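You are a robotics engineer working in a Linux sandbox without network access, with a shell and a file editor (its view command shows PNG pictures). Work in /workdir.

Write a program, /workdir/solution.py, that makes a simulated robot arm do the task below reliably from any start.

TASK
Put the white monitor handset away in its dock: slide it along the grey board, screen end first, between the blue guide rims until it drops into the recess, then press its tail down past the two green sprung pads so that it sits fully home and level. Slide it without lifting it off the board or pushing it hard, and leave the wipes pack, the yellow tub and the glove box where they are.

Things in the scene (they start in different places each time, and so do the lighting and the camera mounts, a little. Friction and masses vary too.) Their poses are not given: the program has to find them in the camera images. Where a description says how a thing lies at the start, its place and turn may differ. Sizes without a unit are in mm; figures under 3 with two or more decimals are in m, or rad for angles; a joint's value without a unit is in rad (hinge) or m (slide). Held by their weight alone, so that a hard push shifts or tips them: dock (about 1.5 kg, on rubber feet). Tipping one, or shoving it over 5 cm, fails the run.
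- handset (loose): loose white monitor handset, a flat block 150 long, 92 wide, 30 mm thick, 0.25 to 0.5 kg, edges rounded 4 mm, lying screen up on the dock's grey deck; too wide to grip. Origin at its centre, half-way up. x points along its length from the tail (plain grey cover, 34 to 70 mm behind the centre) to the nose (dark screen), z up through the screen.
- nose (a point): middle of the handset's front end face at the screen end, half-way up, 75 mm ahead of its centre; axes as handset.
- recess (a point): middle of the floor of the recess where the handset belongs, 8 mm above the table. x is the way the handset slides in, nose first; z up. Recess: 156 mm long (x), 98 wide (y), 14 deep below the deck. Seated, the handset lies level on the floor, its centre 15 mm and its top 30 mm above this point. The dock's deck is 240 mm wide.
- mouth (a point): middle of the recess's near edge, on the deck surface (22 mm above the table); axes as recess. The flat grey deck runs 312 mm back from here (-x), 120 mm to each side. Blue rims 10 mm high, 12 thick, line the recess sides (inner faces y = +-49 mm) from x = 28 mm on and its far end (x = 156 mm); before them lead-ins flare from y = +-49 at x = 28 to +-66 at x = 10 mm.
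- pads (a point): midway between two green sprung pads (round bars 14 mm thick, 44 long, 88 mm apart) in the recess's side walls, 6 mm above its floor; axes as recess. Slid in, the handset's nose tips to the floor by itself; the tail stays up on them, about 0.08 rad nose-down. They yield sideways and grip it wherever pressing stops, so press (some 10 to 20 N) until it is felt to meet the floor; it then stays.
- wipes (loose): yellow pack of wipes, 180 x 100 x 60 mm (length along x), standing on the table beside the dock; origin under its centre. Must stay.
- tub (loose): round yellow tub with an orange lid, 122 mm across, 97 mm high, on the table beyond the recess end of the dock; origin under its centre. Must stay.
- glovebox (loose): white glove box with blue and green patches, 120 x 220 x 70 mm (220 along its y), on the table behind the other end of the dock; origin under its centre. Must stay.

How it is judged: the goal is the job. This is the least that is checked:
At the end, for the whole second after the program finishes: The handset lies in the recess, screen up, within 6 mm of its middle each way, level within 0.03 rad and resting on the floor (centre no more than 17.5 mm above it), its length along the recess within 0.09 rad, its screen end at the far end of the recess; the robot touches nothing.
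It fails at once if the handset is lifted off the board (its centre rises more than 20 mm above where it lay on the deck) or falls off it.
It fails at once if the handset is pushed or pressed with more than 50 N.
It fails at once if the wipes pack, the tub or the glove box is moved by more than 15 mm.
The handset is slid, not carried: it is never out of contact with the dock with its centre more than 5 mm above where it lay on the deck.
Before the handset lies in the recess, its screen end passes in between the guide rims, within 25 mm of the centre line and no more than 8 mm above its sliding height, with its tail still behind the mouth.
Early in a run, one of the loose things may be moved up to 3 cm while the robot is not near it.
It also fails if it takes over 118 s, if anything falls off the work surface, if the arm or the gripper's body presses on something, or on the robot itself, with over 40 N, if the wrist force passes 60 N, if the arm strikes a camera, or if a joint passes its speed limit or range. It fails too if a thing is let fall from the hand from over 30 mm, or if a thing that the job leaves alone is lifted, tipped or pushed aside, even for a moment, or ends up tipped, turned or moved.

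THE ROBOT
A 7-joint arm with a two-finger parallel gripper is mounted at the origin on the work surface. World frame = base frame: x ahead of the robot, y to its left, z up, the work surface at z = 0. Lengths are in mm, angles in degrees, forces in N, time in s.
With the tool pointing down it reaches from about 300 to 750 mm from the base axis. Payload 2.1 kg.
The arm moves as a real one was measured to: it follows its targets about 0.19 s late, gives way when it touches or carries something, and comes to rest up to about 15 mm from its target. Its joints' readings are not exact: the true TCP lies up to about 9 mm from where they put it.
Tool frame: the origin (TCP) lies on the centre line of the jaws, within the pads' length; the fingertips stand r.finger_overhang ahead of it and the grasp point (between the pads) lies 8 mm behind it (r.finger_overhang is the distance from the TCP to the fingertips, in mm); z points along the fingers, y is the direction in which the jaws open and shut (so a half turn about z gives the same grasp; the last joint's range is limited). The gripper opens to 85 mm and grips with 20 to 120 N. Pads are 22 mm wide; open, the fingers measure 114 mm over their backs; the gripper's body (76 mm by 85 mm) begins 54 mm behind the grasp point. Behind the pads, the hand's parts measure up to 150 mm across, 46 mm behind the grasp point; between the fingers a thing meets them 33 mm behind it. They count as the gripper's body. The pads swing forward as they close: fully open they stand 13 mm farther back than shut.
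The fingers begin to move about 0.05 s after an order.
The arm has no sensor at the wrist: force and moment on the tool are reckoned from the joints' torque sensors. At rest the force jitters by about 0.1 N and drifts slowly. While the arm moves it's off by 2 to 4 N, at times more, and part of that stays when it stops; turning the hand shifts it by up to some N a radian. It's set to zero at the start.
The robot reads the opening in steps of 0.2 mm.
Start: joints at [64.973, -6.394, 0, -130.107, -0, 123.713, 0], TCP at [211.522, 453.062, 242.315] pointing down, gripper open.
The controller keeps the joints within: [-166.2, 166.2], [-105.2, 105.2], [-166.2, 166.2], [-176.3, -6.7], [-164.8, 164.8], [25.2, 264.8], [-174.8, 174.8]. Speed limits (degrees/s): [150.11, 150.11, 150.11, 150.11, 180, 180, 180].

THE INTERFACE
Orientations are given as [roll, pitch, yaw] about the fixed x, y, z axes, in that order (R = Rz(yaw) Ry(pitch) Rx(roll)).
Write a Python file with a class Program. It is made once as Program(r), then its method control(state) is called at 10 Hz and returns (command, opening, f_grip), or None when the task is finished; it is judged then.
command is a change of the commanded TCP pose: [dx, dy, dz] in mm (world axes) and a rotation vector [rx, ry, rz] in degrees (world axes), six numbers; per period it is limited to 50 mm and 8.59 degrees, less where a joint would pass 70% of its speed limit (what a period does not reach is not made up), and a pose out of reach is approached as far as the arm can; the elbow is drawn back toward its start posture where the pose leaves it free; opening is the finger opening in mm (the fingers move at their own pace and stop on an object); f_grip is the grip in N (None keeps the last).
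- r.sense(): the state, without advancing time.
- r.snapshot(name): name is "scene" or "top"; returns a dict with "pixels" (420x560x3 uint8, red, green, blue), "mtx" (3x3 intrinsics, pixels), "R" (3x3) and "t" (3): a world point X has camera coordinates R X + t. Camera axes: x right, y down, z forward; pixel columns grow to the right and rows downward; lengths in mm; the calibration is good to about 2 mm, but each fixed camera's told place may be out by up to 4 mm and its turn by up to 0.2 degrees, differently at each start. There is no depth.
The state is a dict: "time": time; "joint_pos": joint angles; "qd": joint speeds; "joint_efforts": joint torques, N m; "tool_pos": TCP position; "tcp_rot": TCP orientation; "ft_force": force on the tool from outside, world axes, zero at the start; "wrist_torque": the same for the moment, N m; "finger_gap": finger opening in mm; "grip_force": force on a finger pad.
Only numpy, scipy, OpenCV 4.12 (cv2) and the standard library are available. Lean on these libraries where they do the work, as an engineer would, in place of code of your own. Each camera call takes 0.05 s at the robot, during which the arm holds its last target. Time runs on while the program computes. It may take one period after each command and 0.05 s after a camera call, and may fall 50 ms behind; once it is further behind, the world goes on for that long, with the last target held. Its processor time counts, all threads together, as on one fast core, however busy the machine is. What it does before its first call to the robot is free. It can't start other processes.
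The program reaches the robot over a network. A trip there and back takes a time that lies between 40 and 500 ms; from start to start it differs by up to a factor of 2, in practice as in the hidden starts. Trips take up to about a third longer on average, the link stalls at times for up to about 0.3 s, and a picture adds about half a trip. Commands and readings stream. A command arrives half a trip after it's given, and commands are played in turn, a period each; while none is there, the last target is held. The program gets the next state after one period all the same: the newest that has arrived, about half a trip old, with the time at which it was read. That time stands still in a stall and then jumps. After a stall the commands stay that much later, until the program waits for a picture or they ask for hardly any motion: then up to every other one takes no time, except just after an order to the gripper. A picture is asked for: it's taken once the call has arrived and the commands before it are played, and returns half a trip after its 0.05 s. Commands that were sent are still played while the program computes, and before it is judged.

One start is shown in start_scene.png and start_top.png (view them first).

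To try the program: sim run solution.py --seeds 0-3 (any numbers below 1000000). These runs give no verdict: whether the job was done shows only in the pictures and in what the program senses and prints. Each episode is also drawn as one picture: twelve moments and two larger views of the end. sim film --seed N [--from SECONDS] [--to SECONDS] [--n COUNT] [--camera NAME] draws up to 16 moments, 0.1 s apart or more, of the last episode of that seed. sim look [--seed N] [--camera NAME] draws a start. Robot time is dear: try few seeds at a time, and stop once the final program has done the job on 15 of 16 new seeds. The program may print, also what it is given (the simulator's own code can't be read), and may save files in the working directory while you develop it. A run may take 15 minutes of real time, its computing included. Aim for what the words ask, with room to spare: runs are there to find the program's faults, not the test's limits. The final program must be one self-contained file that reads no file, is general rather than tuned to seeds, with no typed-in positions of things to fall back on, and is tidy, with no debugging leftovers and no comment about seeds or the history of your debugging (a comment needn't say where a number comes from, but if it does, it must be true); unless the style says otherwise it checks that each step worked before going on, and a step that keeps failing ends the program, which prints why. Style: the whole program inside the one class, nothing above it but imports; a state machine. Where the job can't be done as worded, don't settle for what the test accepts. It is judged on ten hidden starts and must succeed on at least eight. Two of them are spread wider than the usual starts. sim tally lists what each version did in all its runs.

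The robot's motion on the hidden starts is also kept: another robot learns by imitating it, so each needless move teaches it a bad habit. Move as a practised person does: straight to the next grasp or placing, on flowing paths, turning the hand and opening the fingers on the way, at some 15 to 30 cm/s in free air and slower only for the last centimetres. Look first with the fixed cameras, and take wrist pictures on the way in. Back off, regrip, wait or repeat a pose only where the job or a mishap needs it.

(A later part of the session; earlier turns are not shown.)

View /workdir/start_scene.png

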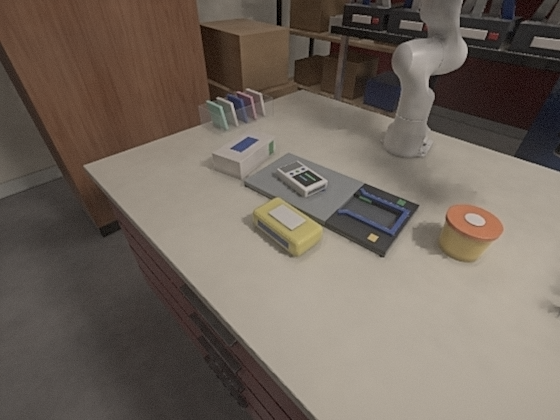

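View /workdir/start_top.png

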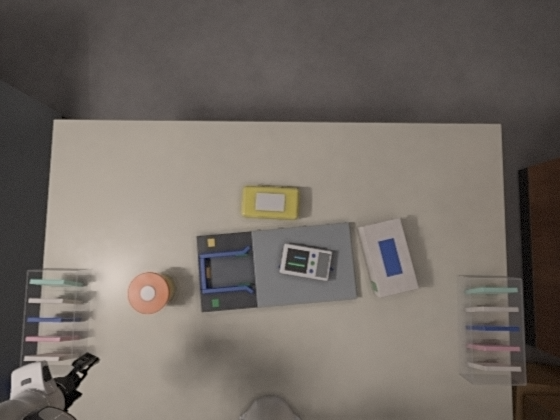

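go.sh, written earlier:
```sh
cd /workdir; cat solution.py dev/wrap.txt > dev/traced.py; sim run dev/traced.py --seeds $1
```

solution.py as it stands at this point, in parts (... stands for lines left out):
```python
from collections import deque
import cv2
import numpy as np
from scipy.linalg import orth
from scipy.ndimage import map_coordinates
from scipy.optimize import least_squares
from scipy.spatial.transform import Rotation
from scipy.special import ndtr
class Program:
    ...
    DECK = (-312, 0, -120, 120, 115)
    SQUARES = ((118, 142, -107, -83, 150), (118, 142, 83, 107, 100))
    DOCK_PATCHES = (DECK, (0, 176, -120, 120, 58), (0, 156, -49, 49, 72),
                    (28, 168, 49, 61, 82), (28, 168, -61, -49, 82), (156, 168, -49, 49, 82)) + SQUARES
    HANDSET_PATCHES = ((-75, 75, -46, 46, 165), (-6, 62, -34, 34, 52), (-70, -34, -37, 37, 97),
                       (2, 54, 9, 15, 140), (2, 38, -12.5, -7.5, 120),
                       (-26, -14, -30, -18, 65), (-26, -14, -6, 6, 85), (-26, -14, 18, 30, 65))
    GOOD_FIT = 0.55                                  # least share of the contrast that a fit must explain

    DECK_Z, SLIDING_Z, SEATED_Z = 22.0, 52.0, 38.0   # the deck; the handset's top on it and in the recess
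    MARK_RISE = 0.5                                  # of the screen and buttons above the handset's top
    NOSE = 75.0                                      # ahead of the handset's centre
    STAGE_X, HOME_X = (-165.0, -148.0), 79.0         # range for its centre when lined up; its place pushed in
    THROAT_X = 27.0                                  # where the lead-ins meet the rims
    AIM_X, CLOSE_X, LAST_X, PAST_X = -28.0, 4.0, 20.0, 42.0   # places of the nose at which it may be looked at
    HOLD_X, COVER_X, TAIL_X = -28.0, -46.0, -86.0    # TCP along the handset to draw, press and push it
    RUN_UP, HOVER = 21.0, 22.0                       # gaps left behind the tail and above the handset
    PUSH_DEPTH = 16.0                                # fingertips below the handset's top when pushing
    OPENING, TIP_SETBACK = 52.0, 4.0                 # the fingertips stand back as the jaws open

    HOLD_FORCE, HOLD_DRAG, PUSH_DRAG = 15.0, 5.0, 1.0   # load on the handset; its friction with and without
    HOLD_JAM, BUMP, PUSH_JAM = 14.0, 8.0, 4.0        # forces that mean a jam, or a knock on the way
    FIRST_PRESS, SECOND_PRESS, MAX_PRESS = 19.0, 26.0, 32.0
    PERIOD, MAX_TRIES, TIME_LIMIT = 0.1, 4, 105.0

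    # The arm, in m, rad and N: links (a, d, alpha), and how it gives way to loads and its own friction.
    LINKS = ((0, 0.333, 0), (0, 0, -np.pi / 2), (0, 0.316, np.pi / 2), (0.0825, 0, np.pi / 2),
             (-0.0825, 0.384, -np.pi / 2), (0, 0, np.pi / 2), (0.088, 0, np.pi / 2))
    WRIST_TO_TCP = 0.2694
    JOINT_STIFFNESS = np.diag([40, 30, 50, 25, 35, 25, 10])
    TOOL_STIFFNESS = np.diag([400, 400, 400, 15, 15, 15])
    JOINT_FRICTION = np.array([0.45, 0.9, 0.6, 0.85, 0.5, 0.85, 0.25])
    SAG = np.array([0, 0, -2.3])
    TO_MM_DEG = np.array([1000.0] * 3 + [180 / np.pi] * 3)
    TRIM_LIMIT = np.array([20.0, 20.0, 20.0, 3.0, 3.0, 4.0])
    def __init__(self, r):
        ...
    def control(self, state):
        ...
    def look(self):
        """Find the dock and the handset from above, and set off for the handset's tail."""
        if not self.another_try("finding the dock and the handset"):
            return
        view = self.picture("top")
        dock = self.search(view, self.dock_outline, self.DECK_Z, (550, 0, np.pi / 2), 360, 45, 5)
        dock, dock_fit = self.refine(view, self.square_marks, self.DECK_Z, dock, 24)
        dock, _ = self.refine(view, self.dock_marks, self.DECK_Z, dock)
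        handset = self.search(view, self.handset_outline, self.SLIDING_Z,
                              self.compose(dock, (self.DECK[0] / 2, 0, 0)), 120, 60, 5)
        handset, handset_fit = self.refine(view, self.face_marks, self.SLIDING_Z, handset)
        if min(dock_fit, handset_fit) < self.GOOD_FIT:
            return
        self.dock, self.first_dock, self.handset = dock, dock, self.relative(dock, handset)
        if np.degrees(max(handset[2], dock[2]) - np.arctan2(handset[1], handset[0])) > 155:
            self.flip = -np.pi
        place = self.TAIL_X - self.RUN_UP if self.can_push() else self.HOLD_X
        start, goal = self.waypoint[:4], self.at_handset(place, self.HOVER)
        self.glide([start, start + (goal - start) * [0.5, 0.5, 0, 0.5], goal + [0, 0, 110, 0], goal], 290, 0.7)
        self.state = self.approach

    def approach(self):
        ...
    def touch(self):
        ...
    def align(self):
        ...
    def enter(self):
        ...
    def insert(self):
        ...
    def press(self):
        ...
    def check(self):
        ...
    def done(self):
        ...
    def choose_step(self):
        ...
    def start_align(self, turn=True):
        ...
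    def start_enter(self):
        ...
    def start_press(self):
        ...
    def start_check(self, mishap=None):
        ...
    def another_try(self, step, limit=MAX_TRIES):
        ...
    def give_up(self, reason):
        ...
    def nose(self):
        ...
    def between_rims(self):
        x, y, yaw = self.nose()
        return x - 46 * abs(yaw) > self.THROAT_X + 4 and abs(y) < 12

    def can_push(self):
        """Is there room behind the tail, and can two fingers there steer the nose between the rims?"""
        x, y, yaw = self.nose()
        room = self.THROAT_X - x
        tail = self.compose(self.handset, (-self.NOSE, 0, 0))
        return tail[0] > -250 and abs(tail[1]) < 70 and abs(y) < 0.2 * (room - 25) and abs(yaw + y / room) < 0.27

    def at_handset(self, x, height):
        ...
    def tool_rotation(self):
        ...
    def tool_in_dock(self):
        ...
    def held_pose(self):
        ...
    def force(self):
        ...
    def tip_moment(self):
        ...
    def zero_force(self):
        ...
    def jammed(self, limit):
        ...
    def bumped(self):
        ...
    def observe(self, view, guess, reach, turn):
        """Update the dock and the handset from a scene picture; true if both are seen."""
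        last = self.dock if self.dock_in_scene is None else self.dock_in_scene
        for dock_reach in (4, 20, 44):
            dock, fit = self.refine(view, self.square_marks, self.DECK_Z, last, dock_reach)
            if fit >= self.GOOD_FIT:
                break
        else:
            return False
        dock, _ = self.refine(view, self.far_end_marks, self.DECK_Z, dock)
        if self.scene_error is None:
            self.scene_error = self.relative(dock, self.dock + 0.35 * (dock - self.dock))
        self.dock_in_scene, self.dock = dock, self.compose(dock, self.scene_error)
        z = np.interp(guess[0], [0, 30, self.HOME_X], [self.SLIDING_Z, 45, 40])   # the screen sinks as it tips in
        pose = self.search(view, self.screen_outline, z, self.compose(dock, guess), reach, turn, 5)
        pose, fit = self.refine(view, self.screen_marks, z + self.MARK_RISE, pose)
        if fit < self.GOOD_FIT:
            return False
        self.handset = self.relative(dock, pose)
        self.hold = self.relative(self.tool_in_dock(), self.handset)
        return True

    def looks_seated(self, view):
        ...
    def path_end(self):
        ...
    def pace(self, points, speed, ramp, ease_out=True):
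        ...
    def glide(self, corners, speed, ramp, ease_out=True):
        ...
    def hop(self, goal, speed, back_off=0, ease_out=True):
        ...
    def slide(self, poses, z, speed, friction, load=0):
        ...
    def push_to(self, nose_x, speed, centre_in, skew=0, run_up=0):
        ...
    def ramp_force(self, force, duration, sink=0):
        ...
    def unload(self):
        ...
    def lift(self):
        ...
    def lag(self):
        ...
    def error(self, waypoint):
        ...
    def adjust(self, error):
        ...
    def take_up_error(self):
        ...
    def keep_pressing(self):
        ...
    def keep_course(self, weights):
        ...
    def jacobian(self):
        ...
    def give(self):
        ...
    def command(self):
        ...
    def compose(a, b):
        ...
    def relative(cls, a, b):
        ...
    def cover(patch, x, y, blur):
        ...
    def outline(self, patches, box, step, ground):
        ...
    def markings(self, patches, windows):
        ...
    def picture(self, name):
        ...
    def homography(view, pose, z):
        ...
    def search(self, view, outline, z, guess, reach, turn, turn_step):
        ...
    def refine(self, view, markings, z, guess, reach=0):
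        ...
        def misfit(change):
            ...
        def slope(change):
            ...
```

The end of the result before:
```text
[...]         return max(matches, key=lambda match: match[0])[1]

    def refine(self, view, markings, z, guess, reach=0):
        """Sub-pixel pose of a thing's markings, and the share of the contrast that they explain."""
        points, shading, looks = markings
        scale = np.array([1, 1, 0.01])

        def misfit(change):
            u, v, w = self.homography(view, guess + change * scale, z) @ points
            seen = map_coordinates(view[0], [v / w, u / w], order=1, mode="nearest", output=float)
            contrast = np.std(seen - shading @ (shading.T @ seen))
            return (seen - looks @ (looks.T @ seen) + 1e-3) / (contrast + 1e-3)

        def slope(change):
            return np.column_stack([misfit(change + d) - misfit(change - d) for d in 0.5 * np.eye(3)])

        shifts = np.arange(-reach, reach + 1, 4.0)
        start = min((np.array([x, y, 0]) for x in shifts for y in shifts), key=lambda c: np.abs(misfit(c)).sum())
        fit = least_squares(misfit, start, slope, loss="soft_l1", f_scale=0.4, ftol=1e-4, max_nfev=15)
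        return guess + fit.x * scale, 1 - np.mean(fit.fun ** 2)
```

```bash
cd /workdir; python3 - <<'E'
s=open('solution.py').read()
def rep(a,b):
    global s
    assert s.count(a)==1,(s.count(a),a)
    s=s.replace(a,b)
rep("(-165.0, -148.0)","(-160.0, -148.0)")
rep("tail[0] > -250","tail[0] > -246")
rep("    NOSE = 75.0                                      # ahead of the handset's centre","    NOSE, HALF_WIDTH = 75.0, 46.0                    # from the handset's centre")
rep("x - 46 * abs(yaw)","x - self.HALF_WIDTH * abs(yaw)")
rep("    GOOD_FIT = 0.55 ","    SEARCH_AREA, SEARCH_REACH = (550, 0, np.pi / 2), 360   # the table ahead of the robot\n    GOOD_FIT = 0.55 ")
rep("(550, 0, np.pi / 2), 360, 45, 5)","self.SEARCH_AREA, self.SEARCH_REACH, 45, 5)")
rep("        if self.scene_error is None:\n","        if self.scene_error is None:                 # average the two cameras, trusting the top one more\n")
rep("""        if np.degrees(max(handset[2], dock[2]) - np.arctan2(handset[1], handset[0])) > 155:
""","""        last_joint = np.arctan2(handset[1], handset[0]) - max(handset[2], dock[2])
        if np.degrees(last_joint) < -155:
""")
rep("    # The arm, in m, rad and N:","    # The arm, in m, rad, N and N m:")
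open('solution.py','w').write(s)
E
sim run solution.py --seeds 200-207
```

```text
seed 200: ran (33.11 s, 0.28 s of it while the program computed)
  peaks (forces smoothed over 0.04 s; joint_speed as a share of its limit): {'wrist_N': 26.91, 'joint_speed': 0.28}
  printed:
    Stopping: putting the handset home keeps failing
seed 201: ran (15.69 s, 0.05 s of it while the program computed)
  peaks (forces smoothed over 0.04 s; joint_speed as a share of its limit): {'wrist_N': 20.3, 'joint_speed': 0.38}
  printed:
    The handset is home and level.
seed 202: ran (19.22 s)
  peaks (forces smoothed over 0.04 s; joint_speed as a share of its limit): {'wrist_N': 19.39, 'joint_speed': 0.35}
  printed:
    The handset is home and level.
seed 203: ran (19.84 s, 0.25 s of it while the program computed)
  peaks (forces smoothed over 0.04 s; joint_speed as a share of its limit): {'wrist_N': 20.63, 'joint_speed': 0.3}
  printed:
    The handset is home and level.
seed 204: ran (21.77 s, 0.05 s of it while the program computed)
  peaks (forces smoothed over 0.04 s; joint_speed as a share of its limit): {'wrist_N': 22.22, 'joint_speed': 0.27}
  printed:
    The handset is home and level.
seed 205: ran (22.91 s)
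  peaks (forces smoothed over 0.04 s; joint_speed as a share of its limit): {'wrist_N': 19.74, 'joint_speed': 0.3}
  printed:
    The handset is home and level.
seed 206: ran (16.79 s, 0.28 s of it while the program computed)
  peaks (forces smoothed over 0.04 s; joint_speed as a share of its limit): {'wrist_N': 20.48, 'joint_speed': 0.37}
  printed:
    The handset is home and level.
seed 207: ran (15.67 s, 0.05 s of it while the program computed)
  peaks (forces smoothed over 0.04 s; joint_speed as a share of its limit): {'wrist_N': 19.76, 'joint_speed': 0.34}
  printed:
    The handset is home and level.
seed 200 drawn, picture: /workdir/pics/film_38_200.png
seed 201 drawn, picture: /workdir/pics/film_38_201.png
seed 202 drawn, picture: /workdir/pics/film_38_202.png
seed 203 drawn, picture: /workdir/pics/film_38_203.png
seed 204 drawn, picture: /workdir/pics/film_38_204.png
seed 205 drawn, picture: /workdir/pics/film_38_205.png
seed 206 drawn, picture: /workdir/pics/film_38_206.png
seed 207 drawn, picture: /workdir/pics/film_38_207.png
8 run
```

View /workdir/pics/film_38_200.png

```bash
cd /workdir; cat solution.py; cat dev/go.sh; cat dev/wrap.txt
```

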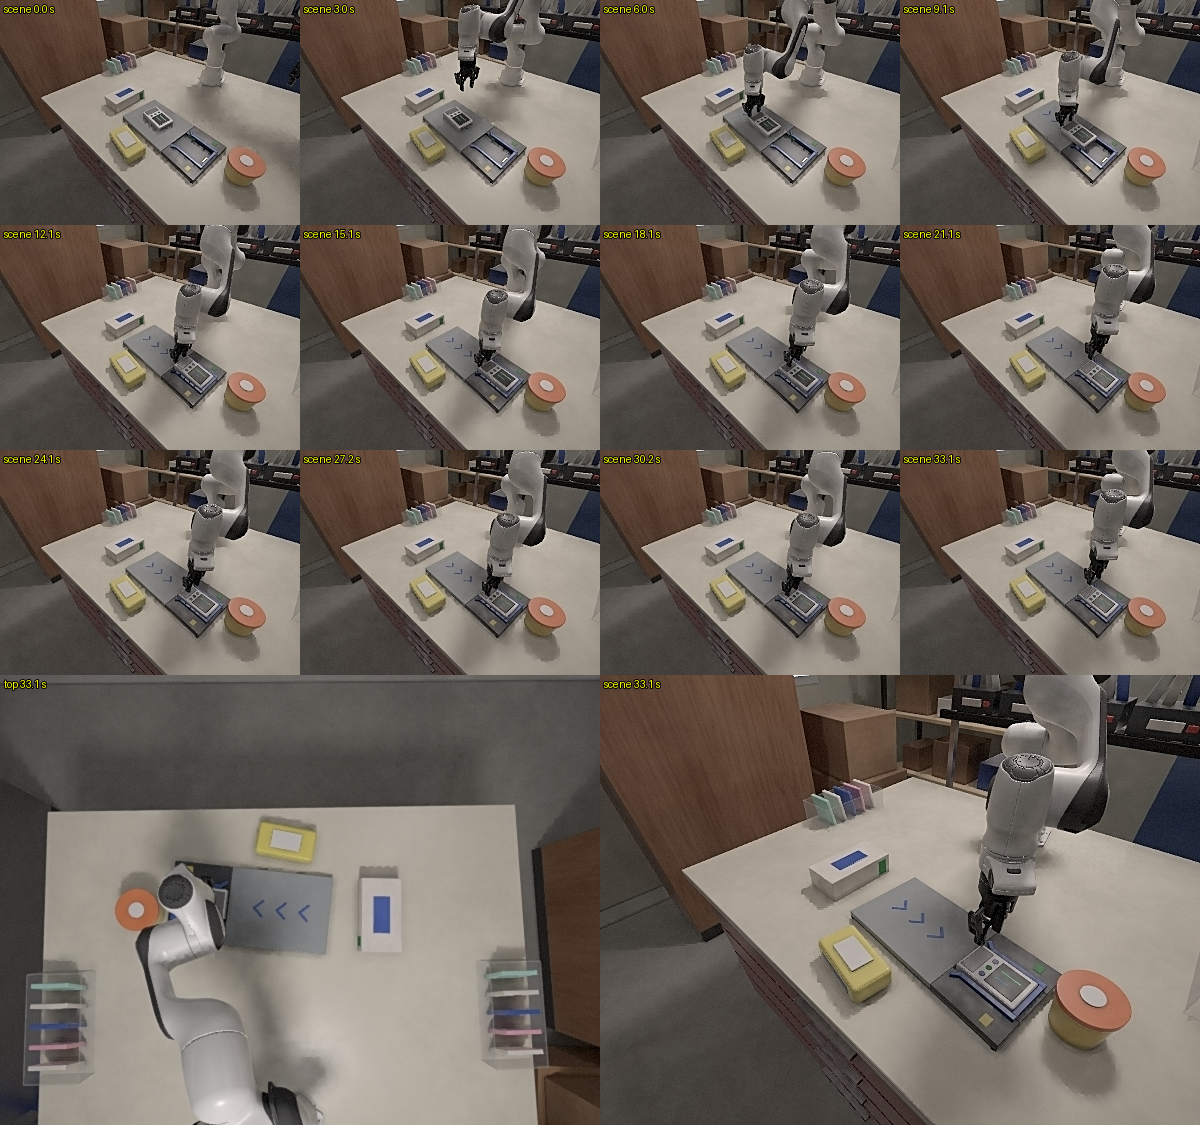

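```text
from collections import deque

import cv2
import numpy as np
from scipy.linalg import orth
from scipy.ndimage import map_coordinates
from scipy.optimize import least_squares
from scipy.spatial.transform import Rotation
from scipy.special import ndtr


class Program:
    """Slides the handset into its dock and presses it home.

    States: look > approach > [touch > align] > enter > insert > press > check > done.
    A handset too far off the centre line to be steered in from behind is first drawn onto the line
    with two fingertips on its top. It is then pushed in from behind, aimed by picture, since a
    corner that meets a lead-in can catch there. After a mishap, check looks again and picks up from there.

    Plane poses are (x, y, yaw) in mm and rad. The dock's frame has its origin at the mouth.
    A waypoint is the TCP's (x, y, z, yaw) followed by the force expected on the fingertips.
    """

    # Looks of the things: rectangles (x0, x1, y0, y1, grey level) in their own frames.
    DECK = (-312, 0, -120, 120, 115)
    SQUARES = ((118, 142, -107, -83, 150), (118, 142, 83, 107, 100))
    DOCK_PATCHES = (DECK, (0, 176, -120, 120, 58), (0, 156, -49, 49, 72),
                    (28, 168, 49, 61, 82), (28, 168, -61, -49, 82), (156, 168, -49, 49, 82)) + SQUARES
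    HANDSET_PATCHES = ((-75, 75, -46, 46, 165), (-6, 62, -34, 34, 52), (-70, -34, -37, 37, 97),
                       (2, 54, 9, 15, 140), (2, 38, -12.5, -7.5, 120),
                       (-26, -14, -30, -18, 65), (-26, -14, -6, 6, 85), (-26, -14, 18, 30, 65))
    SEARCH_AREA, SEARCH_REACH = (550, 0, np.pi / 2), 360   # the table ahead of the robot
    GOOD_FIT = 0.55                                  # least share of the contrast that a fit must explain

    DECK_Z, SLIDING_Z, SEATED_Z = 22.0, 52.0, 38.0   # the deck; the handset's top on it and in the recess
    MARK_RISE = 0.5                                  # of the screen and buttons above the handset's top
    NOSE, HALF_WIDTH = 75.0, 46.0                    # from the handset's centre
    STAGE_X, HOME_X = (-160.0, -148.0), 79.0         # range for its centre when lined up; its place pushed in
    THROAT_X = 27.0                                  # where the lead-ins meet the rims
    AIM_X, CLOSE_X, LAST_X, PAST_X = -28.0, 4.0, 20.0, 42.0   # places of the nose at which it may be looked at
    HOLD_X, COVER_X, TAIL_X = -28.0, -46.0, -86.0    # TCP along the handset to draw, press and push it
    RUN_UP, HOVER = 21.0, 22.0                       # gaps left behind the tail and above the handset
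    PUSH_DEPTH = 16.0                                # fingertips below the handset's top when pushing
    OPENING, TIP_SETBACK = 52.0, 4.0                 # the fingertips stand back as the jaws open

    HOLD_FORCE, HOLD_DRAG, PUSH_DRAG = 15.0, 5.0, 1.0   # load on the handset; its friction with and without
    HOLD_JAM, BUMP, PUSH_JAM = 14.0, 8.0, 4.0        # forces that mean a jam, or a knock on the way
    FIRST_PRESS, SECOND_PRESS, MAX_PRESS = 19.0, 26.0, 32.0
    PERIOD, MAX_TRIES, TIME_LIMIT = 0.1, 4, 105.0

    # The arm, in m, rad, N and N m: links (a, d, alpha), and how it gives way to loads and its own friction.
    LINKS = ((0, 0.333, 0), (0, 0, -np.pi / 2), (0, 0.316, np.pi / 2), (0.0825, 0, np.pi / 2),
             (-0.0825, 0.384, -np.pi / 2), (0, 0, np.pi / 2), (0.088, 0, np.pi / 2))
    WRIST_TO_TCP = 0.2694
    JOINT_STIFFNESS = np.diag([40, 30, 50, 25, 35, 25, 10])
    TOOL_STIFFNESS = np.diag([400, 400, 400, 15, 15, 15])
    JOINT_FRICTION = np.array([0.45, 0.9, 0.6, 0.85, 0.5, 0.85, 0.25])
    SAG = np.array([0, 0, -2.3])
    TO_MM_DEG = np.array([1000.0] * 3 + [180 / np.pi] * 3)
    TRIM_LIMIT = np.array([20.0, 20.0, 20.0, 3.0, 3.0, 4.0])

    def __init__(self, r):
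        self.r = r
        self.dock_outline = self.outline(self.DOCK_PATCHES, (-336, 200, -144, 144), 8, 145)
        self.handset_outline = self.outline(self.HANDSET_PATCHES, (-80, 80, -52, 52), 4, 110)
        self.screen_outline = self.outline(self.HANDSET_PATCHES, (-30, 75, -45, 45), 3, 110)
        # Two offset copies of the table beside the dock let that edge fix its turn but not its place.
        flat = (self.DECK, (-99, 999, 119, 999), (-99, 999, 121, 999)) + self.SQUARES
        squares, side = [(109, 151, -113.5, -76), (109, 151, 76, 113.5)], [(40, 164, 114, 126)]
        mouth = [(-9, 6, -105, -78), (-9, 6, -45, 45), (-9, 6, 78, 105)]
        self.square_marks = self.markings(self.SQUARES, squares)
        self.far_end_marks = self.markings(flat, squares + side)
        self.dock_marks = self.markings(flat, squares + side + mouth)
        self.face_marks = self.markings(self.HANDSET_PATCHES[1:], [(-63, 68, -40.5, 40.5)])
        self.screen_marks = self.markings(self.HANDSET_PATCHES[1:], [(-12, 68, -40.5, 40.5)])
        self.contact_z = self.SLIDING_Z + r.finger_overhang - self.TIP_SETBACK   # TCP with the tips on the handset

        self.now = r.sense()
        self.commanded_pos, self.commanded_rot = self.now["tool_pos"].copy(), self.tool_rotation()
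        self.waypoint = np.r_[self.now["tool_pos"], np.radians(self.now["tcp_rot"][2]), 0, 0, 0]
        self.path = deque()                          # waypoints still to be sent
        self.sent = deque([self.waypoint] * 16, 16)  # newest first
        self.lags = []                               # periods from a waypoint to its reading
        self.joint_senses = np.zeros(7)              # which way each joint last turned
        self.trim = np.zeros(6)                      # learnt correction to the arm's model
        self.force_zero = np.zeros(3)
        self.moment_zero = np.zeros(3)
        self.forces = deque(maxlen=3)

        self.dock = self.first_dock = None           # in the world
        self.dock_in_scene = None                    # as the scene camera has it, with that camera's error
        self.scene_error = None
        self.handset = None                          # in the dock's frame, when last seen
        self.hold = None                             # the handset as seen from the tool
        self.flip = 0.0                              # half turn of the hand that spares the last joint
        self.aimed = False                           # seen with the fingers against its tail
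        self.pressing = []                           # (force, height) readings of the present press
        self.press_force, self.felt_home = self.FIRST_PRESS, False
        self.tries = {}
        self.state, self.idle = self.look, 0

    def control(self, state):
        self.now = state
        self.forces.append(self.force())
        if state["time"] > self.TIME_LIMIT and self.state != self.done:
            self.give_up("out of time")
        self.state()
        if self.state == self.done and not self.path:
            return None
        if self.path:
            self.waypoint, self.idle = self.path.popleft(), 0
        else:
            self.idle += 1
        self.sent.appendleft(self.waypoint)
        return self.command(), self.OPENING, None

    # ------------------------------------------------------------------ states

    def look(self):
        """Find the dock and the handset from above, and set off for the handset's tail."""
        if not self.another_try("finding the dock and the handset"):
            return
        view = self.picture("top")
        dock = self.search(view, self.dock_outline, self.DECK_Z, self.SEARCH_AREA, self.SEARCH_REACH, 45, 5)
        dock, dock_fit = self.refine(view, self.square_marks, self.DECK_Z, dock, 24)
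        dock, _ = self.refine(view, self.dock_marks, self.DECK_Z, dock)
        handset = self.search(view, self.handset_outline, self.SLIDING_Z,
                              self.compose(dock, (self.DECK[0] / 2, 0, 0)), 120, 60, 5)
        handset, handset_fit = self.refine(view, self.face_marks, self.SLIDING_Z, handset)
        if min(dock_fit, handset_fit) < self.GOOD_FIT:
            return
        self.dock, self.first_dock, self.handset = dock, dock, self.relative(dock, handset)
        last_joint = np.arctan2(handset[1], handset[0]) - max(handset[2], dock[2])
        if np.degrees(last_joint) < -155:
            self.flip = -np.pi
        place = self.TAIL_X - self.RUN_UP if self.can_push() else self.HOLD_X
        start, goal = self.waypoint[:4], self.at_handset(place, self.HOVER)
        self.glide([start, start + (goal - start) * [0.5, 0.5, 0, 0.5], goal + [0, 0, 110, 0], goal], 290, 0.7)
        self.state = self.approach

    def approach(self):
        """Time the arm's lag on the way; on arrival look again, as the handset may have been moved."""
        if np.linalg.norm(self.sent[-3][:3] - self.sent[-4][:3]) > 15:
            gaps = np.linalg.norm(np.array(self.sent)[:, :3] - self.now["tool_pos"], axis=1)
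            self.lags.append(gaps.argmin() + 1)
        if self.path:
            return
        if self.observe(self.picture("scene"), self.handset, 45, 20):
            self.choose_step()
        else:
            self.another_try("seeing the handset from the side")

    def touch(self):
        """Come down on the handset until it is felt to bear the fingertips."""
        if self.path:
            return
        if self.idle >= self.lag:
            self.keep_pressing()
        if self.force()[2] > 0.5 * self.HOLD_FORCE:
            if abs(self.now["tool_pos"][2] - self.waypoint[2]) > 14:
                return self.start_check("the fingertips met something other than the handset")
            self.contact_z = self.now["tool_pos"][2]
            self.hold = self.relative(self.tool_in_dock(), self.handset)
            self.start_align()
        elif self.idle > self.lag + 20:
            self.start_check("the fingertips did not meet the handset")

    def align(self):
        """Draw the handset onto the centre line, and check by picture that it can be pushed in."""
        if self.jammed(self.HOLD_JAM) or self.now["tool_pos"][2] < self.contact_z - 6:
            return self.start_check("the handset did not slide with the fingertips")
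        self.keep_pressing()
        self.keep_course([1, 1, 0, 0, 0, 0.5])
        if self.path:
            return
        if not self.observe(self.picture("scene"), self.held_pose(), 30, 40):
            return self.start_check("the handset is not seen under the hand")
        fingers = self.relative(self.handset, self.tool_in_dock())
        if self.can_push():
            self.start_enter()
        elif abs(fingers[0] - self.HOLD_X) > 25 or abs(fingers[1]) > 25:
            self.start_check("the fingertips have slipped")
        elif self.another_try("lining the handset up", 2 * self.MAX_TRIES):
            self.take_up_error()
            self.start_align(turn=abs(self.handset[2]) > 0.35)

    def enter(self):
        """Push the nose up to the lead-ins, aim it by picture, and check that it has passed them."""
        if self.bumped() or (self.aimed and self.jammed(self.PUSH_JAM)):
            return self.start_check("something caught on the way to the rims")
        if self.sent[self.lag][4:6].any() and self.sent[self.lag][2] < self.contact_z - self.PUSH_DEPTH / 2:
            self.keep_course([1, 1, 1, 1, 1, 0.5])
        if self.path:
            return
        if not self.observe(self.picture("scene"), self.held_pose(), 36, 30):
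            return self.start_check("the handset is not seen ahead of the hand")
        self.take_up_error()
        self.zero_force()
        self.aimed = True
        x, y, yaw = self.nose()
        room = self.THROAT_X - x
        if self.between_rims():
            self.push_to(self.HOME_X + self.NOSE, 70, 40)
            self.state = self.insert
        elif not self.another_try("entering the rims", 3 * self.MAX_TRIES):
            return
        elif abs(y) < max(2.6, 0.09 * room) and abs(yaw) < 0.09:
            self.push_to(self.PAST_X, 55, 0.75 * room, skew=0.03)
        elif x < self.CLOSE_X - 12:
            self.push_to(self.CLOSE_X, 45, self.CLOSE_X - x, skew=0.03)
        elif x < self.LAST_X - 8 and abs(y) < 8:
            self.push_to(self.LAST_X, 25, self.LAST_X - x, skew=0.06)
        else:
            self.start_check("the nose is too far off to pass the lead-ins")

    def insert(self):
        """Push on until the nose is at the far end and the tail has dropped onto the pads."""
        short = self.HOME_X - self.held_pose()[0]
        stopped = self.jammed(self.PUSH_JAM)
        if short < (5 if stopped else 2) and (stopped or not self.path):
            self.path.clear()
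            self.handset = np.array([self.HOME_X - short, 0, 0])
            self.start_press()
        elif stopped:
            self.start_check("the handset caught between the rims")
        elif self.path:
            self.keep_course([0.5, 0.5, 1, 1, 1, 0.5])
        elif self.idle > self.lag + 25:
            self.start_check("the handset stopped short of the far end")
        elif self.idle >= self.lag:
            self.waypoint = self.waypoint + np.r_[np.cos(self.dock[2]), np.sin(self.dock[2]), np.zeros(5)]

    def press(self):
        """Press the tail past the pads until it gives no further under a rising force."""
        force, height = self.force()[2], self.now["tool_pos"][2]
        self.pressing.append((force, height))
        firm = any(force - f > 5 and abs(z - height) < 0.8 for f, z in self.pressing if f > 4)
        self.felt_home = firm and force > self.press_force - 3
        if self.felt_home:
            self.start_check()
        elif force > self.MAX_PRESS or self.idle > self.lag + 35:
            self.start_check("the handset was not felt to meet the floor")
        elif self.idle >= self.lag - 2:
            self.waypoint = self.waypoint + [0, 0, 0, 0, 0, 0, 0.6]

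    def check(self):
        """With the hand lifted, look at the handset: finish, or take it up again."""
        if self.path:
            return
        view = self.picture("scene")
        seen = self.observe(view, self.handset, 75, 45)
        if seen and self.felt_home and self.looks_seated(view):
            print("The handset is home and level.")
            self.state = self.done
        elif np.linalg.norm(self.dock[:2] - self.first_dock[:2]) > 35:
            self.give_up("the dock is being shoved along the table")
        elif self.another_try("putting the handset home") and seen:
            self.choose_step()

    def done(self):
        """Nothing is left but to play out the last waypoints."""

    # ------------------------------------------------------------------ transitions

    def choose_step(self):
        """With the hand in the air, start the step that the handset's place calls for."""
        self.zero_force()
        self.felt_home = False
        if self.handset[0] > self.HOME_X - 10:
            self.start_press()
        elif self.between_rims() or self.can_push():
            self.start_enter()
        else:
            self.hop(self.at_handset(self.HOLD_X, 0), 55, ease_out=False)
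            self.ramp_force(self.HOLD_FORCE, 0.7)
< truncated lines 276-387 >
..._ = self.refine(view, self.far_end_marks, self.DECK_Z, dock)
        if self.scene_error is None:                 # average the two cameras, trusting the top one more
            self.scene_error = self.relative(dock, self.dock + 0.35 * (dock - self.dock))
        self.dock_in_scene, self.dock = dock, self.compose(dock, self.scene_error)
        z = np.interp(guess[0], [0, 30, self.HOME_X], [self.SLIDING_Z, 45, 40])   # the screen sinks as it tips in
        pose = self.search(view, self.screen_outline, z, self.compose(dock, guess), reach, turn, 5)
        pose, fit = self.refine(view, self.screen_marks, z + self.MARK_RISE, pose)
        if fit < self.GOOD_FIT:
            return False
        self.handset = self.relative(dock, pose)
        self.hold = self.relative(self.tool_in_dock(), self.handset)
        return True

    def looks_seated(self, view):
        """Seen from the side, a raised tail shows as a shift and a turn of the handset's face."""
        home = self.compose(self.dock_in_scene, (self.HOME_X, 0, 0))
        pose, fit = self.refine(view, self.face_marks, self.SEATED_Z + self.MARK_RISE, home, 8)
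        return fit >= self.GOOD_FIT and np.all(np.abs(self.relative(home, pose)) < [5, 2, np.radians(1.5)])

    # ------------------------------------------------------------------ paths

    def path_end(self):
        return self.path[-1] if self.path else self.waypoint

    def pace(self, points, speed, ramp, ease_out=True):
        """Resample a line of (x, y, z, yaw), one point a period, easing in and out over ramp seconds."""
        points = np.asarray(points)
        steps = np.linalg.norm(np.diff(points, axis=0) * [1, 1, 1, 120], axis=1)
        along = np.r_[0, np.cumsum(steps + 1e-6)]
        duration = max(along[-1] / speed + ramp, 2 * ramp)
        t = np.arange(self.PERIOD / 2, duration, self.PERIOD)
        edge = np.minimum(t, duration - t) if ease_out else t
        progress = np.cumsum(np.sin(np.pi / 2 * np.minimum(edge / ramp, 1)) ** 2)
        return np.column_stack([np.interp(progress / progress[-1] * along[-1], along, c) for c in points.T])

    def glide(self, corners, speed, ramp, ease_out=True):
        """Move through free air along a cubic Bezier curve."""
        u = np.linspace(0, 1, 100)[:, None]
        curve = np.hstack([(1 - u) ** 3, 3 * u * (1 - u) ** 2, 3 * u ** 2 * (1 - u), u ** 3]) @ np.array(corners)
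        self.path.extend(np.r_[point, 0, 0, 0] for point in self.pace(curve, speed, ramp, ease_out))

    def hop(self, goal, speed, back_off=0, ease_out=True):
        """Arrive at the goal from above, in an arc over the handset if the hand is still low."""
        start = self.path_end()[:4]
        if start[2] > self.contact_z + self.HOVER / 2:
            leave = over = np.r_[goal[:2], start[2], goal[3]]
        else:
            over = np.r_[goal[:2], self.contact_z + 36, goal[3]]
            leave = np.r_[self.compose((*start[:2], self.dock[2]), (-back_off, 0, 0))[:2], over[2], start[3]]
        self.glide([start, leave, over, goal], speed, 0.3, ease_out)

    def slide(self, poses, z, speed, friction, load=0):
        """Take the handset through poses in the dock's frame, leaning into its friction."""
        fingers = self.relative(self.hold, (0, 0, self.flip))
        tools = np.array([self.compose(self.dock, self.compose(pose, fingers)) for pose in poses])
        points = self.pace(np.insert(tools, 2, z, axis=1), speed, 0.4)
        drag = self.path_end()[4:6]
        for point, step in zip(points, np.gradient(points[:, :2], axis=0)):
            drag = drag + 0.4 * (-friction * step / (np.linalg.norm(step) + 1e-6) - drag)
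            self.path.append(np.r_[point, drag, load])

    def push_to(self, nose_x, speed, centre_in, skew=0, run_up=0):
        """Push from behind; over centre_in mm the nose comes to the centre line and the yaw within skew."""
        x, y, yaw = self.nose()
        run, span = np.linspace(0, max(nose_x - x, 1), 60), [0, max(centre_in, 6)]
        noses = zip(x + run, np.interp(run, span, [y, 0]), np.interp(run, span, [yaw, np.clip(yaw, -skew, skew)]))
        poses = [self.compose(self.handset, (-run_up, 0, 0))] + [self.compose(n, (-self.NOSE, 0, 0)) for n in noses]
        self.slide(poses, self.contact_z - self.PUSH_DEPTH, speed, self.PUSH_DRAG)

    def ramp_force(self, force, duration, sink=0):
        start = self.path_end()
        goal = np.r_[start[:4] + [0, 0, sink, 0], 0, 0, force]
        self.path.extend(np.linspace(start, goal, round(duration / self.PERIOD) + 1)[1:])

    def unload(self):
        """Take the load off the fingertips where they are."""
        self.path.clear()
        self.path.extend(np.linspace(self.waypoint, np.r_[self.now["tool_pos"], self.waypoint[3], 0, 0, 0], 4)[1:])
        self.trim = np.zeros(6)

    def lift(self):
        self.unload()
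        start = self.path_end()[:4]
        goal = np.r_[start[:2], self.contact_z + 50, start[3]]
        self.path.extend(np.r_[point, 0, 0, 0] for point in self.pace([start, goal], 180, 0.3))

    # ------------------------------------------------------------------ servo

    @property
    def lag(self):
        return int(np.clip(np.median(self.lags), 3, 12)) if self.lags else 6

    def error(self, waypoint):
        """From the tool to a waypoint: mm, and a rotation vector in degrees."""
        turn = Rotation.from_euler("xyz", [np.pi, 0, waypoint[3]]) * self.tool_rotation().inv()
        return np.r_[waypoint[:3] - self.now["tool_pos"], turn.as_rotvec(degrees=True)]

    def adjust(self, error):
        """Trim an error away, slowly enough to be stable with the lag."""
        self.trim = np.clip(self.trim + error * 0.5 / self.lag, -self.TRIM_LIMIT, self.TRIM_LIMIT)

    def take_up_error(self):
        """At rest: go on from where the tool really is, without a step in its target."""
        error = self.error(self.waypoint) * [1, 1, 0, 0, 0, 1]
        self.trim = self.trim + error
        self.waypoint = self.waypoint - np.r_[error[:3], np.radians(error[5]), 0, 0, 0]
        self.sent.extendleft([self.waypoint] * self.sent.maxlen)

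    def keep_pressing(self):
        """Hold the force on the handset, and roll the hand so that both fingertips share it."""
        excess = self.force()[2] - self.sent[self.lag - 1][6]
        heading = np.array([np.cos(self.waypoint[3]), np.sin(self.waypoint[3]), 0])
        uneven = np.clip((self.tip_moment() - self.moment_zero) @ heading, -0.5, 0.5)
        self.adjust(np.r_[0, 0, 1.5 * excess, 3 * uneven * heading])

    def keep_course(self, weights):
        """Steer toward the nearest point of the stretch of path that the arm should be on by now."""
        recent = np.array(self.sent)[self.lag - 2:self.lag + 3]
        line = np.vstack([np.linspace(a, b, 6) for a, b in zip(recent, recent[1:])])
        nearest = line[np.linalg.norm(line[:, :2] - self.now["tool_pos"][:2], axis=1).argmin()]
        self.adjust(self.error(nearest) * weights)

    def jacobian(self):
        rot, origin, axes, origins = np.eye(3), np.zeros(3), [], []
        for (a, d, alpha), angle in zip(self.LINKS, np.radians(self.now["joint_pos"])):
            origin = origin + a * rot[:, 0]
            rot = rot @ Rotation.from_euler("XZ", [alpha, angle]).as_matrix()
            origin = origin + d * rot[:, 2]
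            axes.append(rot[:, 2])
            origins.append(origin)
        tcp = origin + self.WRIST_TO_TCP * rot[:, 2]
        return np.hstack([np.cross(axes, tcp - np.array(origins)), axes]).T

    def give(self):
        """How far the expected force, sag and the joints' friction will hold the tool off its target."""
        jacobian = self.jacobian()
        move = self.sent[0] - self.sent[1]
        turns = np.linalg.pinv(jacobian) @ np.r_[move[:3] / 1000, 0, 0, move[3]]
        self.joint_senses = np.clip(self.joint_senses + np.clip(turns / 0.002, -0.7, 0.7), -1, 1)
        torque = jacobian[:3].T @ (self.waypoint[4:] + self.SAG) - self.JOINT_FRICTION * self.joint_senses
        stiffness = self.JOINT_STIFFNESS + jacobian.T @ self.TOOL_STIFFNESS @ jacobian
        return jacobian @ np.linalg.solve(stiffness, torque) * self.TO_MM_DEG

    def command(self):
        """Step to the waypoint, set off by as much as the arm will give way."""
        offset = self.trim - self.give()
        pos = self.waypoint[:3] + offset[:3]
        rot = Rotation.from_rotvec(offset[3:], degrees=True) * Rotation.from_euler("xyz", [np.pi, 0, self.waypoint[3]])
        step = np.r_[pos - self.commanded_pos, (rot * self.commanded_rot.inv()).as_rotvec(degrees=True)]
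        step /= max(1, np.linalg.norm(step[:3]) / 45, np.linalg.norm(step[3:]) / 8)
        self.commanded_pos = self.commanded_pos + step[:3]
        self.commanded_rot = Rotation.from_rotvec(step[3:], degrees=True) * self.commanded_rot
        return step

    # ------------------------------------------------------------------ plane geometry

    @staticmethod
    def compose(a, b):
        """Pose b (x, y, yaw), given in frame a, in the frame that a is given in."""
        c, s = np.cos(a[2]), np.sin(a[2])
        return np.array([a[0] + c * b[0] - s * b[1], a[1] + s * b[0] + c * b[1], a[2] + b[2]])

    @classmethod
    def relative(cls, a, b):
        """Pose b as seen from frame a."""
        return cls.compose((0, 0, -a[2]), (b[0] - a[0], b[1] - a[1], b[2]))

    # ------------------------------------------------------------------ vision

    @staticmethod
    def cover(patch, x, y, blur):
        """How much of a blurred rectangular patch lies at the points x, y."""
        x0, x1, y0, y1 = patch[:4]
        return (ndtr((x - x0) / blur) - ndtr((x - x1) / blur)) * (ndtr((y - y0) / blur) - ndtr((y - y1) / blur))

    def outline(self, patches, box, step, ground):
        """Grey drawing of a thing seen from above, for the coarse search."""
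        x, y = np.meshgrid(np.arange(box[0], box[1], step), np.arange(box[2], box[3], step))
        image = np.full(x.shape, float(ground))
        for patch in patches:
            image += self.cover(patch, x, y, step / 2) * (patch[4] - image)
        return image.astype(np.float32), box, step

    def markings(self, patches, windows):
        """Sample points inside the windows, with bases for shading alone and for shading with the patches."""
        x, y = np.hstack([np.mgrid[x0:x1 + 0.1:1.5, y0:y1 + 0.1:1.5].reshape(2, -1) for x0, x1, y0, y1 in windows])
        points = np.array([x, y, np.ones_like(x)])
        looks = np.column_stack([points.T] + [self.cover(patch, x, y, 1.8) for patch in patches])
        return points, orth(points.T), orth(looks, 1e-6)

    def picture(self, name):
        shot = self.r.snapshot(name)
        self.now = self.r.sense()
        grey = cv2.cvtColor(shot["pixels"], cv2.COLOR_RGB2GRAY).astype(np.float32)
        return grey, shot["mtx"] @ np.column_stack([shot["R"], shot["t"]])

    @staticmethod
    def homography(view, pose, z):
        """From the level plane at height z, in the frame of pose, to pixels."""
        c, s = np.cos(pose[2]), np.sin(pose[2])
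        return view[1] @ np.array([[c, -s, pose[0]], [s, c, pose[1]], [0, 0, z], [0, 0, 1]])

    def search(self, view, outline, z, guess, reach, turn, turn_step):
        """Best match of a drawing within reach (mm) and turn (degrees) of a guess."""
        template, box, step = outline
        corner = np.array([box[0], box[2]]) - reach
        size = tuple(int(n + 2 * reach / step) for n in template.shape[::-1])
        grid = np.array([[step, 0, corner[0]], [0, step, corner[1]], [0, 0, 1]])
        matches = []
        for yaw in np.radians(np.arange(-turn, turn + 0.1, turn_step)):
            frame = self.compose(guess, (0, 0, yaw))
            plan = cv2.warpPerspective(view[0], self.homography(view, frame, z) @ grid, size,
                                       flags=cv2.INTER_LINEAR | cv2.WARP_INVERSE_MAP)
            _, score, _, (i, j) = cv2.minMaxLoc(cv2.matchTemplate(plan, template, cv2.TM_CCOEFF_NORMED))
            matches.append((score, self.compose(frame, (i * step - reach, j * step - reach, 0))))
        return max(matches, key=lambda match: match[0])[1]

    def refine(self, view, markings, z, guess, reach=0):
        """Sub-pixel pose of a thing's markings, and the share of the contrast that they explain."""
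        points, shading, looks = markings
        scale = np.array([1, 1, 0.01])

        def misfit(change):
            u, v, w = self.homography(view, guess + change * scale, z) @ points
            seen = map_coordinates(view[0], [v / w, u / w], order=1, mode="nearest", output=float)
            contrast = np.std(seen - shading @ (shading.T @ seen))
            return (seen - looks @ (looks.T @ seen) + 1e-3) / (contrast + 1e-3)

        def slope(change):
            return np.column_stack([misfit(change + d) - misfit(change - d) for d in 0.5 * np.eye(3)])

        shifts = np.arange(-reach, reach + 1, 4.0)
        start = min((np.array([x, y, 0]) for x in shifts for y in shifts), key=lambda c: np.abs(misfit(c)).sum())
        fit = least_squares(misfit, start, slope, loss="soft_l1", f_scale=0.4, ftol=1e-4, max_nfev=15)
        return guess + fit.x * scale, 1 - np.mean(fit.fun ** 2)
cd /workdir; cat solution.py dev/wrap.txt > dev/traced.py; sim run dev/traced.py --seeds $1

import pickle, os, time as _t
_P=Program
class Program(_P):
    def __init__(s,r):
        s.log=[];s.pics=[];s.ev=[]
        np.set_printoptions(precision=1,suppress=True,linewidth=200)
        class R:
            finger_overhang=r.finger_overhang; sense=staticmethod(r.sense)
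            @staticmethod
            def snapshot(n):
                d=r.snapshot(n); s.pics.append((n,r.sense(),d)); return d
        _P.__init__(s,R)
    def refine(s,v,m,z,g,reach=0):
        p,c=_P.refine(s,v,m,z,g,reach)
        if m is s.square_marks: s._q=c
        elif m is s.dock_marks or m is s.far_end_marks: s._d=p;s._c=c
        else:
            q=s.relative(s._d,p); ex=''
            if s.hold is not None: e=s.held_pose(); ex=f'expected {e[:2]} {np.degrees(e[2]):.1f}'
            print(f"  t={s.now['time']:.1f} {s.state.__name__} handset",q[:2],round(np.degrees(q[2]),1),round(c,2),'| dock',s._d[:2],round(np.degrees(s._d[2]),1),round(s._c,2),round(getattr(s,'_q',0),2),'nose',s.compose(q,(75,0,0))[:2],ex)
        return p,c
    def control(s,st):
        a=s.state.__name__; o=_P.control(s,st)
        if a=='press' and s.state.__name__!=a: print(f"  pressed z={s.now['tool_pos'][2]-s.contact_z:.1f} F={s.force()} lag={s.lag}")
        s.log.append(dict(s=s.state.__name__,st=st,w=s.waypoint.copy(),trim=s.trim.copy(),F=s.force(),held=None if s.hold is None else s.held_pose(),h=st['tool_pos'][2]-s.contact_z,cmd=(s.commanded_pos.copy(),s.commanded_rot),lag=s.lag,hold=s.hold,dock=s.dock))
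        if o is None:
            n='/workdir/dev/logs/%d.pkl'%len(os.listdir('/workdir/dev/logs')); pickle.dump((s.log,s.pics),open(n,'wb')); print('  log',n)
        return o
```

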